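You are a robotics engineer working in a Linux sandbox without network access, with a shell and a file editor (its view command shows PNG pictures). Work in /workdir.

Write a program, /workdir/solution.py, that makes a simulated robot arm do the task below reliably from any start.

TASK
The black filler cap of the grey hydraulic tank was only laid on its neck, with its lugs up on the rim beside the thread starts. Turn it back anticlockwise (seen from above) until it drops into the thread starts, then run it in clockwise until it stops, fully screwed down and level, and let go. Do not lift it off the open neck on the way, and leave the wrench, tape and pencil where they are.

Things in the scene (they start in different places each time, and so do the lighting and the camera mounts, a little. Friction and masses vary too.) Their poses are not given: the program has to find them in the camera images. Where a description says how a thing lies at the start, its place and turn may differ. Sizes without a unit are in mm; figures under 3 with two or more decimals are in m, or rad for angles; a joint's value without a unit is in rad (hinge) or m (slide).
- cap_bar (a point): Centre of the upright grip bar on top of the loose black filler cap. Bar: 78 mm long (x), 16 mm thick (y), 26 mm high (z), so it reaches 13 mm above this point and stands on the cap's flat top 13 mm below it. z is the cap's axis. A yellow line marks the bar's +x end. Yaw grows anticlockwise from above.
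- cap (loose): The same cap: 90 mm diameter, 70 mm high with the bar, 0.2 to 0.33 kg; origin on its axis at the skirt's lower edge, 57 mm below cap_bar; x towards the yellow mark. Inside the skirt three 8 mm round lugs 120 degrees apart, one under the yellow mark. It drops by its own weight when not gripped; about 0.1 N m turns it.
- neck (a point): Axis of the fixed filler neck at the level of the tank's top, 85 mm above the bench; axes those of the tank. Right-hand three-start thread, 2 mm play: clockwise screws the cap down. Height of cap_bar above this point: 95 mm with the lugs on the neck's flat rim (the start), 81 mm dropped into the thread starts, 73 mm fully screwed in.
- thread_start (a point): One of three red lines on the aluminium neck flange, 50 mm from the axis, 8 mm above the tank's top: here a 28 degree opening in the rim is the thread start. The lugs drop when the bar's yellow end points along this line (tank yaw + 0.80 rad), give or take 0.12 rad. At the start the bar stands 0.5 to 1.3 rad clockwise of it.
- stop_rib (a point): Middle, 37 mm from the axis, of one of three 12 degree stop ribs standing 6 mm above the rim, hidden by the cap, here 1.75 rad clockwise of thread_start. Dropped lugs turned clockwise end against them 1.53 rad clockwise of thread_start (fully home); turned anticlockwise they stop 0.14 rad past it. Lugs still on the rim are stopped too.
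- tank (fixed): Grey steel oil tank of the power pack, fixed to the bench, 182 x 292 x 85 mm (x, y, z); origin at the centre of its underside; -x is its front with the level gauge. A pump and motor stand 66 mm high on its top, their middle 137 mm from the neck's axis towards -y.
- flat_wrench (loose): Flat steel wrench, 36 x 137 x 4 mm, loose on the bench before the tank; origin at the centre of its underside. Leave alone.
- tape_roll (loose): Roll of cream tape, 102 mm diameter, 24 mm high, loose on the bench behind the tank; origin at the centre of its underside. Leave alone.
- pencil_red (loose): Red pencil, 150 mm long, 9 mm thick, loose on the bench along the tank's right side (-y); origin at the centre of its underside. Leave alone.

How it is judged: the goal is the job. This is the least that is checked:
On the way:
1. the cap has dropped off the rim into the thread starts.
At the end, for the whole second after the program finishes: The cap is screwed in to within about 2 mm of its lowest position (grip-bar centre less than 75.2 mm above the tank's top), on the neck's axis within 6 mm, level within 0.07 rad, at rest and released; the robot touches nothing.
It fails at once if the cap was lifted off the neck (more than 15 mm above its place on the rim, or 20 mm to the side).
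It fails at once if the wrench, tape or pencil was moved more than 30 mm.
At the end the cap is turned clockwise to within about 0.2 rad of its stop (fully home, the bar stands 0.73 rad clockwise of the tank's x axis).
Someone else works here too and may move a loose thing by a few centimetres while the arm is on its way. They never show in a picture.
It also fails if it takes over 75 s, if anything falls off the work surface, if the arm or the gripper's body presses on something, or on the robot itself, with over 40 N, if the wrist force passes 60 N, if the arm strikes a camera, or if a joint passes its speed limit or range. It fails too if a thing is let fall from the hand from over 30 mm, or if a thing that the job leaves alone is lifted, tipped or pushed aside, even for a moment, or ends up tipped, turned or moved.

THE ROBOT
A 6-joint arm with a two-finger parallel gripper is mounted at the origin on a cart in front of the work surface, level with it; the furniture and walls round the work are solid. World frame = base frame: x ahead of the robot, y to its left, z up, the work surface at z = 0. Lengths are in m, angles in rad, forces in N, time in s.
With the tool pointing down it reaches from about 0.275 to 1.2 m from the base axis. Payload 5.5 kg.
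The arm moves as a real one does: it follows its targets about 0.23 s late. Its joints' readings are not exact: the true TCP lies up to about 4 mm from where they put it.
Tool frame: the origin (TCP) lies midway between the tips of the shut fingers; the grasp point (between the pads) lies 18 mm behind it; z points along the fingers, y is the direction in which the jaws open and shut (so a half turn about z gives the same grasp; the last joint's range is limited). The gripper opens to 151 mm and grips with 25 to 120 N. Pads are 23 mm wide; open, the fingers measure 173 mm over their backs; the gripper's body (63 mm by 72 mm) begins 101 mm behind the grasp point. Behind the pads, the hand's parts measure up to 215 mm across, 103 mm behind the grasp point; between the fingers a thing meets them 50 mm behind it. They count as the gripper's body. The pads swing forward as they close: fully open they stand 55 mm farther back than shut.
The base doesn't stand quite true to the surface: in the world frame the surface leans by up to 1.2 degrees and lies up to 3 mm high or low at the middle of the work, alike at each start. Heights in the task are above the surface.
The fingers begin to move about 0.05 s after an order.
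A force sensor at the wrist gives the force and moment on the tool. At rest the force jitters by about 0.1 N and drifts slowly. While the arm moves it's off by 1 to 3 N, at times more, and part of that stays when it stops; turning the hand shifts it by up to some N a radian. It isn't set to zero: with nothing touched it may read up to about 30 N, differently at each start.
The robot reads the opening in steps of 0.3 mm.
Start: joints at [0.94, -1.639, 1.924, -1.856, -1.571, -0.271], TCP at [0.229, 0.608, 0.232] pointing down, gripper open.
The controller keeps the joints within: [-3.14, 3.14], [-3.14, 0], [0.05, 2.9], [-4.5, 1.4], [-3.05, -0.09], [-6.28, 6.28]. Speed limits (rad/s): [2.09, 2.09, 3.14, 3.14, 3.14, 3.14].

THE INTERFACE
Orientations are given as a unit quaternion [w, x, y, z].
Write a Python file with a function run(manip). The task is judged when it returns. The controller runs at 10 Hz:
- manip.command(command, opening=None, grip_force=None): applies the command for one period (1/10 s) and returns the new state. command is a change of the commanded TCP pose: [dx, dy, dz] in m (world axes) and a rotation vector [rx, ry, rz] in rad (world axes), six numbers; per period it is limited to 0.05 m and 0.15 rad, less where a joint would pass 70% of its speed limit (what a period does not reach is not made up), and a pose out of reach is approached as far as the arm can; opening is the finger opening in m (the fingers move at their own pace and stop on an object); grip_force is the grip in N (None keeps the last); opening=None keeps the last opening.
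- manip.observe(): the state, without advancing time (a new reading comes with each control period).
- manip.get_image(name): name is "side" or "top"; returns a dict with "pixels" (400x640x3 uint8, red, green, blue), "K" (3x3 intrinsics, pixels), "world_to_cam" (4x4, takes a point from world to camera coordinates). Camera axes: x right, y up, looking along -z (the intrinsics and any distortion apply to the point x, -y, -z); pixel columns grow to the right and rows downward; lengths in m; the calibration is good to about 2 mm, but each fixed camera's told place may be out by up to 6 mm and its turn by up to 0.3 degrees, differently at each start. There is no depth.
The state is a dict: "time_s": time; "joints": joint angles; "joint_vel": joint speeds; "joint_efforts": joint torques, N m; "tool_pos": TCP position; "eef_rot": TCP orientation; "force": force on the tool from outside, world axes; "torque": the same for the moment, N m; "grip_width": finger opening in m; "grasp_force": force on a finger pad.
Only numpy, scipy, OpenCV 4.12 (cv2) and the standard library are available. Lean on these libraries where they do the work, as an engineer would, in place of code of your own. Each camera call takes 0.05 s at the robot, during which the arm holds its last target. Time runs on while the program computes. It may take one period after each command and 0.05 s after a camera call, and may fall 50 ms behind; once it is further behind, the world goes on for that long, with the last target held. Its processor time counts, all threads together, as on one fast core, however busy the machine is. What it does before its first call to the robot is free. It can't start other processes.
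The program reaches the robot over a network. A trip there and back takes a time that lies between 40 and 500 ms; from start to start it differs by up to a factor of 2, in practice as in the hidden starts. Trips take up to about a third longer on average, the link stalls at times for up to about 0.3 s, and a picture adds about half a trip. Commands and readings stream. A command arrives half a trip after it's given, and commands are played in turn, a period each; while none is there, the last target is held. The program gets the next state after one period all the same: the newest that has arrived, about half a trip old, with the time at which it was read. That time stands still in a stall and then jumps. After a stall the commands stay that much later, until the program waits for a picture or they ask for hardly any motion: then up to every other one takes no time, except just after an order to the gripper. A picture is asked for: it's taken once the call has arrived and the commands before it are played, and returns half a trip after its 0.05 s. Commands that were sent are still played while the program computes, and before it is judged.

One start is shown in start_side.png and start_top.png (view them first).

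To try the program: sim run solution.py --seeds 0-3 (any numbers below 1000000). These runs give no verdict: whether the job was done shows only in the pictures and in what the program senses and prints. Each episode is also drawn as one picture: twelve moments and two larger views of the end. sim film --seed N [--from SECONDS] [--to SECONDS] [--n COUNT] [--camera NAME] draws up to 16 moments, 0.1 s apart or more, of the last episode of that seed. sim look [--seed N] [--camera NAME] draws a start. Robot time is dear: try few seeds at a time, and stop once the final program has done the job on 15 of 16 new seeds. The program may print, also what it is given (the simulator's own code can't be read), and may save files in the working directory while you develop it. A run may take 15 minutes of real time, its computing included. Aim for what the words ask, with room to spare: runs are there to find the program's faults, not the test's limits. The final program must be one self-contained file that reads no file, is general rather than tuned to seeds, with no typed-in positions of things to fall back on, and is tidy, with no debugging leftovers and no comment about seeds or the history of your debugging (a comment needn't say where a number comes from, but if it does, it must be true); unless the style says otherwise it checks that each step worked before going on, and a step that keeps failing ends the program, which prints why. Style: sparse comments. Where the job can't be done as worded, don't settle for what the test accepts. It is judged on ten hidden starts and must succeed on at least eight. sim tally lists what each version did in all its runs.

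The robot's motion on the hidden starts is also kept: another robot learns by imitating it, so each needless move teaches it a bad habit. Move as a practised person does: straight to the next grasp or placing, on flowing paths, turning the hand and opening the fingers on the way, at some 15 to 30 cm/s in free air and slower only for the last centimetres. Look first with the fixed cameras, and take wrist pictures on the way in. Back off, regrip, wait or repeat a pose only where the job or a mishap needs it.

View /workdir/start_side.png

View /workdir/start_top.png

```bash
cd /workdir; ls -la; sim --help; sim run --help; sim look --help; sim film --help; python3 -V; nproc
```

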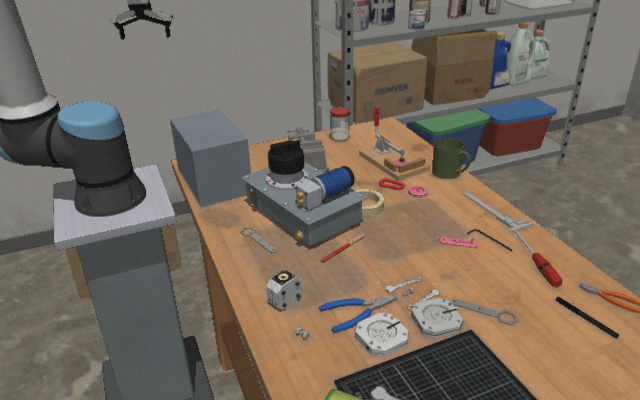

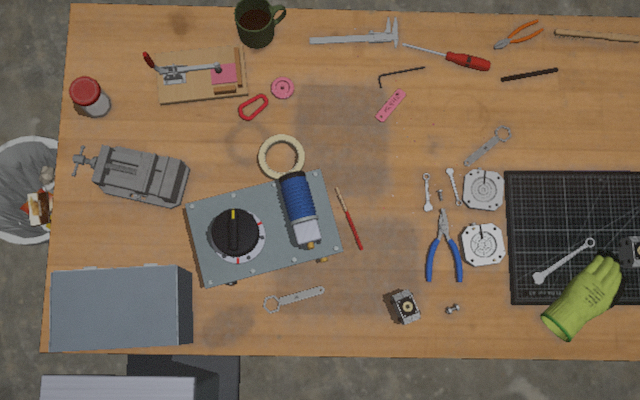

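```text
total 816
drwxr-xr-x  3 agent agent   4096 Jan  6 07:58 .
drwxr-xr-x 23 root  root    4096 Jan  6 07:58 ..
drwxr-xr-x  2 agent agent   4096 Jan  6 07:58 pics
-rw-r--r--  1 agent agent 401885 Jan  1  1970 start_side.png
-rw-r--r--  1 agent agent 413738 Jan  1  1970 start_top.png
usage: sim [-h] {run,look,film,tally} ...

positional arguments:
  {run,look,film,tally}

options:
  -h, --help            show this help message and exit
usage: sim run [-h] [--seeds SEEDS] [--film] program

positional arguments:
  program

options:
  -h, --help     show this help message and exit
  --seeds SEEDS
  --film
usage: sim look [-h] [--seed SEED] [--camera CAMERA]

options:
  -h, --help       show this help message and exit
  --seed SEED
  --camera CAMERA
usage: sim film [-h] [--seed SEED] [--from START] [--to STOP] [--n N]
                [--camera CAMERA]

options:
  -h, --help       show this help message and exit
  --seed SEED
  --from START
  --to STOP
  --n N
  --camera CAMERA
Python 3.13.15
4
```

```bash
cd /workdir; mkdir -p data; cat > probe.py <<'E'
import numpy as np, pickle, time, os
def run(m):
    s=m.observe(); print(s)
    d={}
    for n in ("top","side"):
        d[n]=m.get_image(n); print(n,{k:v for k,v in d[n].items() if k!='pixels'}, m.observe()['time_s'])
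    d['s']=s
    pickle.dump(d,open('data/p_%d.pkl'%time.time_ns(),'wb'))
E
sim run probe.py --seeds 0-5; ls data pics; sim look --seed 7 --camera top; sim tally
```

```text
seed 0: ran (2.13 s)
  peaks (forces smoothed over 0.04 s; joint_speed as a share of its limit): {'wrist_N': 0.05, 'joint_speed': 0.0}
  printed:
    {'time_s': 0.0, 'joints': array([ 0.93999851, -1.63870065,  1.92420268, -1.85629968, -1.57080058,
           -0.2710037 ]), 'joint_vel': array([ 0.00155449, -0.00086569, -0.0029981 , -0.00133457, -0.00257541,
           -0.00011936]), 'joint_efforts': array([-5.59573419e-01, -4.10259065e+01, -4.70508295e+01, -4.56740991e+00,
           -7.37403451e-02,  2.43351340e-02]), 'tool_pos': array([0.22886746, 0.60839   , 0.23200945]), 'eef_rot': array([1.78970151e-06, 8.22216986e-01, 5.69174163e-01, 1.32712775e-06]), 'force': array([  3.92763561,   7.61254377, -12.75506928]), 'torque': array([ 0.18687972, -0.23281366, -0.08046074]), 'grasp_force': 0.0, 'grip_width': 0.150785}
    top {'K': array([[663.85997526,   0.        , 321.9704777 ],
           [  0.        , 663.85997526, 205.88424322],
           [  0.        ,   0.        ,   1.        ]]), 'world_to_cam': array([[ 2.54708519e-03, -9.99938132e-01, -1.08279911e-02,
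            -3.94359156e-01],
           [ 9.86982016e-01,  7.72522218e-04,  1.60828803e-01,
            -5.07895970e-01],
           [-1.60810488e-01, -1.10966772e-02,  9.86922920e-01,
            -1.36306683e+00],
           [ 0.00000000e+00,  0.00000000e+00,  0.00000000e+00,
             1.00000000e+00]])} 0.2667
    side {'K': array([[560.86290786,   0.        , 322.68646662],
           [  0.        , 560.86290786, 190.26817686],
           [  0.        ,   0.        ,   1.        ]]), 'world_to_cam': array([[ 0.91105839, -0.41060082, -0.03714271, -0.60213041],
           [ 0.24004641,  0.45505638,  0.85749718, -0.03076797],
           [-0.33518701, -0.79014597,  0.51314619, -1.54712884],
           [ 0.        ,  0.        ,  0.        ,  1.        ]])} 0.7
seed 1: ran (2.12 s)
  peaks (forces smoothed over 0.04 s; joint_speed as a share of its limit): {'wrist_N': 0.05, 'joint_speed': 0.0}
  printed:
    {'time_s': 0.0, 'joints': array([ 0.94000023, -1.63869908,  1.92420028, -1.8563014 , -1.57080009,
           -0.27099915]), 'joint_vel': array([-0.00049872,  0.00058168, -0.00256019, -0.00022242,  0.00313804,
            0.00247132]), 'joint_efforts': array([-5.46416600e-01, -4.11054657e+01, -4.70208010e+01, -4.55839974e+00,
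           -6.69612721e-03,  5.65657405e-02]), 'tool_pos': array([0.2288675 , 0.60839221, 0.23201027]), 'eef_rot': array([1.14411069e-06, 8.22217792e-01, 5.69172999e-01, 2.44451683e-06]), 'force': array([ 1.15121268, -7.21189413, -3.28784309]), 'torque': array([-0.07150309,  0.03380147, -0.08588203]), 'grasp_force': 0.0, 'grip_width': 0.150785}
    top {'K': array([[663.85997526,   0.        , 321.9704777 ],
           [  0.        , 663.85997526, 205.88424322],
           [  0.        ,   0.        ,   1.        ]]), 'world_to_cam': array([[-0.01914179, -0.99977629, -0.00899808, -0.40143199],
           [ 0.99045182, -0.02019063,  0.13637273, -0.48196838],
           [-0.1365239 , -0.00630175,  0.99061673, -1.3687644 ],
           [ 0.        ,  0.        ,  0.        ,  1.        ]])} 0.2667
    side {'K': array([[560.86290786,   0.        , 322.68646662],
           [  0.        , 560.86290786, 190.26817686],
           [  0.        ,   0.        ,   1.        ]]), 'world_to_cam': array([[ 0.91739041, -0.39716534, -0.0255837 , -0.60597186],
           [ 0.23502545,  0.48875223,  0.84016921,  0.00644206],
           [-0.321182  , -0.77677599,  0.54172057, -1.55409364],
           [ 0.        ,  0.        ,  0.        ,  1.        ]])} 0.6917
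seed 2: ran (1.88 s)
  peaks (forces smoothed over 0.04 s; joint_speed as a share of its limit): {'wrist_N': 0.04, 'joint_speed': 0.0}
  printed:
    {'time_s': 0.0, 'joints': array([ 0.94000254, -1.63869902,  1.92420139, -1.85629985, -1.57080196,
           -0.27099777]), 'joint_vel': array([-0.00086898, -0.00127208,  0.00186335,  0.00097241,  0.00169937,
           -0.00230257]), 'joint_efforts': array([-5.59355462e-01, -4.11589463e+01, -4.70532005e+01, -4.56861941e+00,
           -6.82351154e-02, -4.36371653e-02]), 'tool_pos': array([0.22886597, 0.6083913 , 0.23200931]), 'eef_rot': array([2.47403470e-06, 8.22217525e-01, 5.69173384e-01, 1.46846837e-06]), 'force': array([ -0.2930903 ,  -2.78547944, -10.93398261]), 'torque': array([ 0.09848752,  0.14801862, -0.03904307]), 'grasp_force': 0.0, 'grip_width': 0.150785}
    top {'K': array([[663.85997526,   0.        , 321.9704777 ],
           [  0.        , 663.85997526, 205.88424322],
           [  0.        ,   0.        ,   1.        ]]), 'world_to_cam': array([[-0.0292377 , -0.99936318, -0.02045453, -0.38985393],
           [ 0.98726503, -0.03207296,  0.15581749, -0.50518837],
           [-0.1563743 , -0.0156383 ,  0.98757406, -1.39354471],
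           [ 0.        ,  0.        ,  0.        ,  1.        ]])} 0.25
    side {'K': array([[560.86290786,   0.        , 322.68646662],
           [  0.        , 560.86290786, 190.26817686],
           [  0.        ,   0.        ,   1.        ]]), 'world_to_cam': array([[ 0.91754316, -0.39633646, -0.03212428, -0.60615061],
           [ 0.22667271,  0.45495994,  0.86117997, -0.05390549],
           [-0.32670176, -0.79745149,  0.50728403, -1.55529851],
           [ 0.        ,  0.        ,  0.        ,  1.        ]])} 0.5167
seed 3: ran (1.85 s)
  peaks (forces smoothed over 0.04 s; joint_speed as a share of its limit): {'wrist_N': 0.04, 'joint_speed': 0.0}
  printed:
    {'time_s': 0.0, 'joints': array([ 0.94000087, -1.63869933,  1.92419967, -1.85630004, -1.57079778,
           -0.27100005]), 'joint_vel': array([-0.00135795,  0.00154178,  0.00030018,  0.00156345, -0.00068626,
           -0.00160532]), 'joint_efforts': array([-6.10135427e-01, -4.12487990e+01, -4.70668689e+01, -4.50055204e+00,
           -3.96049194e-02, -8.63411058e-03]), 'tool_pos': array([0.22886624, 0.60839274, 0.23201068]), 'eef_rot': array([1.31741022e-07, 8.22217350e-01, 5.69173638e-01, 1.83117642e-06]), 'force': array([ 3.57937035, -0.03728154,  0.28956019]), 'torque': array([-0.00552998, -0.04607225, -0.01926905]), 'grasp_force': 0.0, 'grip_width': 0.150785}
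    top {'K': array([[663.85997526,   0.        , 321.9704777 ],
           [  0.        , 663.85997526, 205.88424322],
           [  0.        ,   0.        ,   1.        ]]), 'world_to_cam': array([[-0.01250046, -0.99976688, -0.01760461, -0.39892142],
           [ 0.98954794, -0.01489835,  0.14343258, -0.49481525],
           [-0.14366142, -0.01562763,  0.9895035 , -1.39236068],
           [ 0.        ,  0.        ,  0.        ,  1.        ]])} 0.1917
    side {'K': array([[560.86290786,   0.        , 322.68646662],
           [  0.        , 560.86290786, 190.26817686],
           [  0.        ,   0.        ,   1.        ]]), 'world_to_cam': array([[ 0.92137919, -0.38854045,  0.00983426, -0.60890297],
           [ 0.19484936,  0.4836604 ,  0.85329148,  0.00450622],
           [-0.3362947 , -0.78428881,  0.52134148, -1.55509315],
           [ 0.        ,  0.        ,  0.        ,  1.        ]])} 0.4667
seed 4: ran (1.92 s)
  peaks (forces smoothed over 0.04 s; joint_speed as a share of its limit): {'wrist_N': 0.04, 'joint_speed': 0.0}
  printed:
    {'time_s': 0.0, 'joints': array([ 0.94000063, -1.638699  ,  1.9242009 , -1.85629866, -1.57079973,
           -0.27100017]), 'joint_vel': array([-0.00025474,  0.00076137, -0.00086928, -0.00142417, -0.0014701 ,
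            0.00058691]), 'joint_efforts': array([-5.69936338e-01, -4.12060208e+01, -4.70671407e+01, -4.54455943e+00,
           -1.22494334e-01, -3.31342486e-02]), 'tool_pos': array([0.22886629, 0.60839123, 0.23200949]), 'eef_rot': array([1.53746328e-06, 8.22217385e-01, 5.69173587e-01, 7.66254306e-07]), 'force': array([-8.88228846, -0.72207467, -2.69872757]), 'torque': array([ 0.00983455,  0.27522268, -0.09161008]), 'grasp_force': 0.0, 'grip_width': 0.150785}
    top {'K': array([[663.85997526,   0.        , 321.9704777 ],
           [  0.        , 663.85997526, 205.88424322],
           [  0.        ,   0.        ,   1.        ]]), 'world_to_cam': array([[-0.03259254, -0.99942624, -0.00921525, -0.39888238],
           [ 0.98616134, -0.03365678,  0.16233618, -0.52484033],
           [-0.1625532 , -0.00379677,  0.98669248, -1.35103818],
           [ 0.        ,  0.        ,  0.        ,  1.        ]])} 0.2417
    side {'K': array([[560.86290786,   0.        , 322.68646662],
           [  0.        , 560.86290786, 190.26817686],
           [  0.        ,   0.        ,   1.        ]]), 'world_to_cam': array([[ 0.91676366, -0.39942698,  0.00157341, -0.62094956],
           [ 0.20747059,  0.47954461,  0.8526388 , -0.01457001],
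           [-0.34132146, -0.78134183,  0.52249842, -1.54695816],
           [ 0.        ,  0.        ,  0.        ,  1.        ]])} 0.5333
seed 5: ran (2.26 s)
  peaks (forces smoothed over 0.04 s; joint_speed as a share of its limit): {'wrist_N': 0.05, 'joint_speed': 0.0}
  printed:
    {'time_s': 0.0, 'joints': array([ 0.940001  , -1.63870083,  1.92420045, -1.85630266, -1.57079941,
           -0.27100233]), 'joint_vel': array([ 0.00087656,  0.00319182, -0.00147228, -0.00274889,  0.00081537,
           -0.00016605]), 'joint_efforts': array([-5.63935060e-01, -4.13172188e+01, -4.71279101e+01, -4.51659545e+00,
           -1.38778233e-01,  2.83128518e-02]), 'tool_pos': array([0.228867  , 0.60839281, 0.23201141]), 'eef_rot': array([3.53269425e-07, 8.22216664e-01, 5.69174628e-01, 3.67572449e-06]), 'force': array([ 1.76846702, -8.96350403, -1.74306898]), 'torque': array([-0.54338479, -0.18112466,  0.37086907]), 'grasp_force': 0.0, 'grip_width': 0.150785}
    top {'K': array([[663.85997526,   0.        , 321.9704777 ],
           [  0.        , 663.85997526, 205.88424322],
           [  0.        ,   0.        ,   1.        ]]), 'world_to_cam': array([[-0.01971415, -0.99973234, -0.0121081 , -0.3989284 ],
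           [ 0.9855851 , -0.02146761,  0.16781286, -0.50753372],
           [-0.16802787, -0.00862527,  0.98574451, -1.38429878],
           [ 0.        ,  0.        ,  0.        ,  1.        ]])} 0.4333
    side {'K': array([[560.86290786,   0.        , 322.68646662],
           [  0.        , 560.86290786, 190.26817686],
           [  0.        ,   0.        ,   1.        ]]), 'world_to_cam': array([[ 0.92601042, -0.3759429 , -0.03422937, -0.58279363],
           [ 0.22001835,  0.46380512,  0.85818223, -0.02909971],
           [-0.30675175, -0.80221677,  0.5122027 , -1.56492548],
           [ 0.        ,  0.        ,  0.        ,  1.        ]])} 0.8417
6 run
data:
p_1799222407663865313.pkl
p_1799222407690620092.pkl
p_1799222407863417686.pkl
p_1799222407989573266.pkl
p_1799222413021951255.pkl
p_1799222413259283845.pkl

pics:
picture: /workdir/pics/look_1.png
version 1, probe.py: 6 runs, on seeds 0-5; peak wrist force 0 N, highest fall 0 mm, largest shift of a thing to be left alone 0 mm
The program as it stands hasn't run.
```

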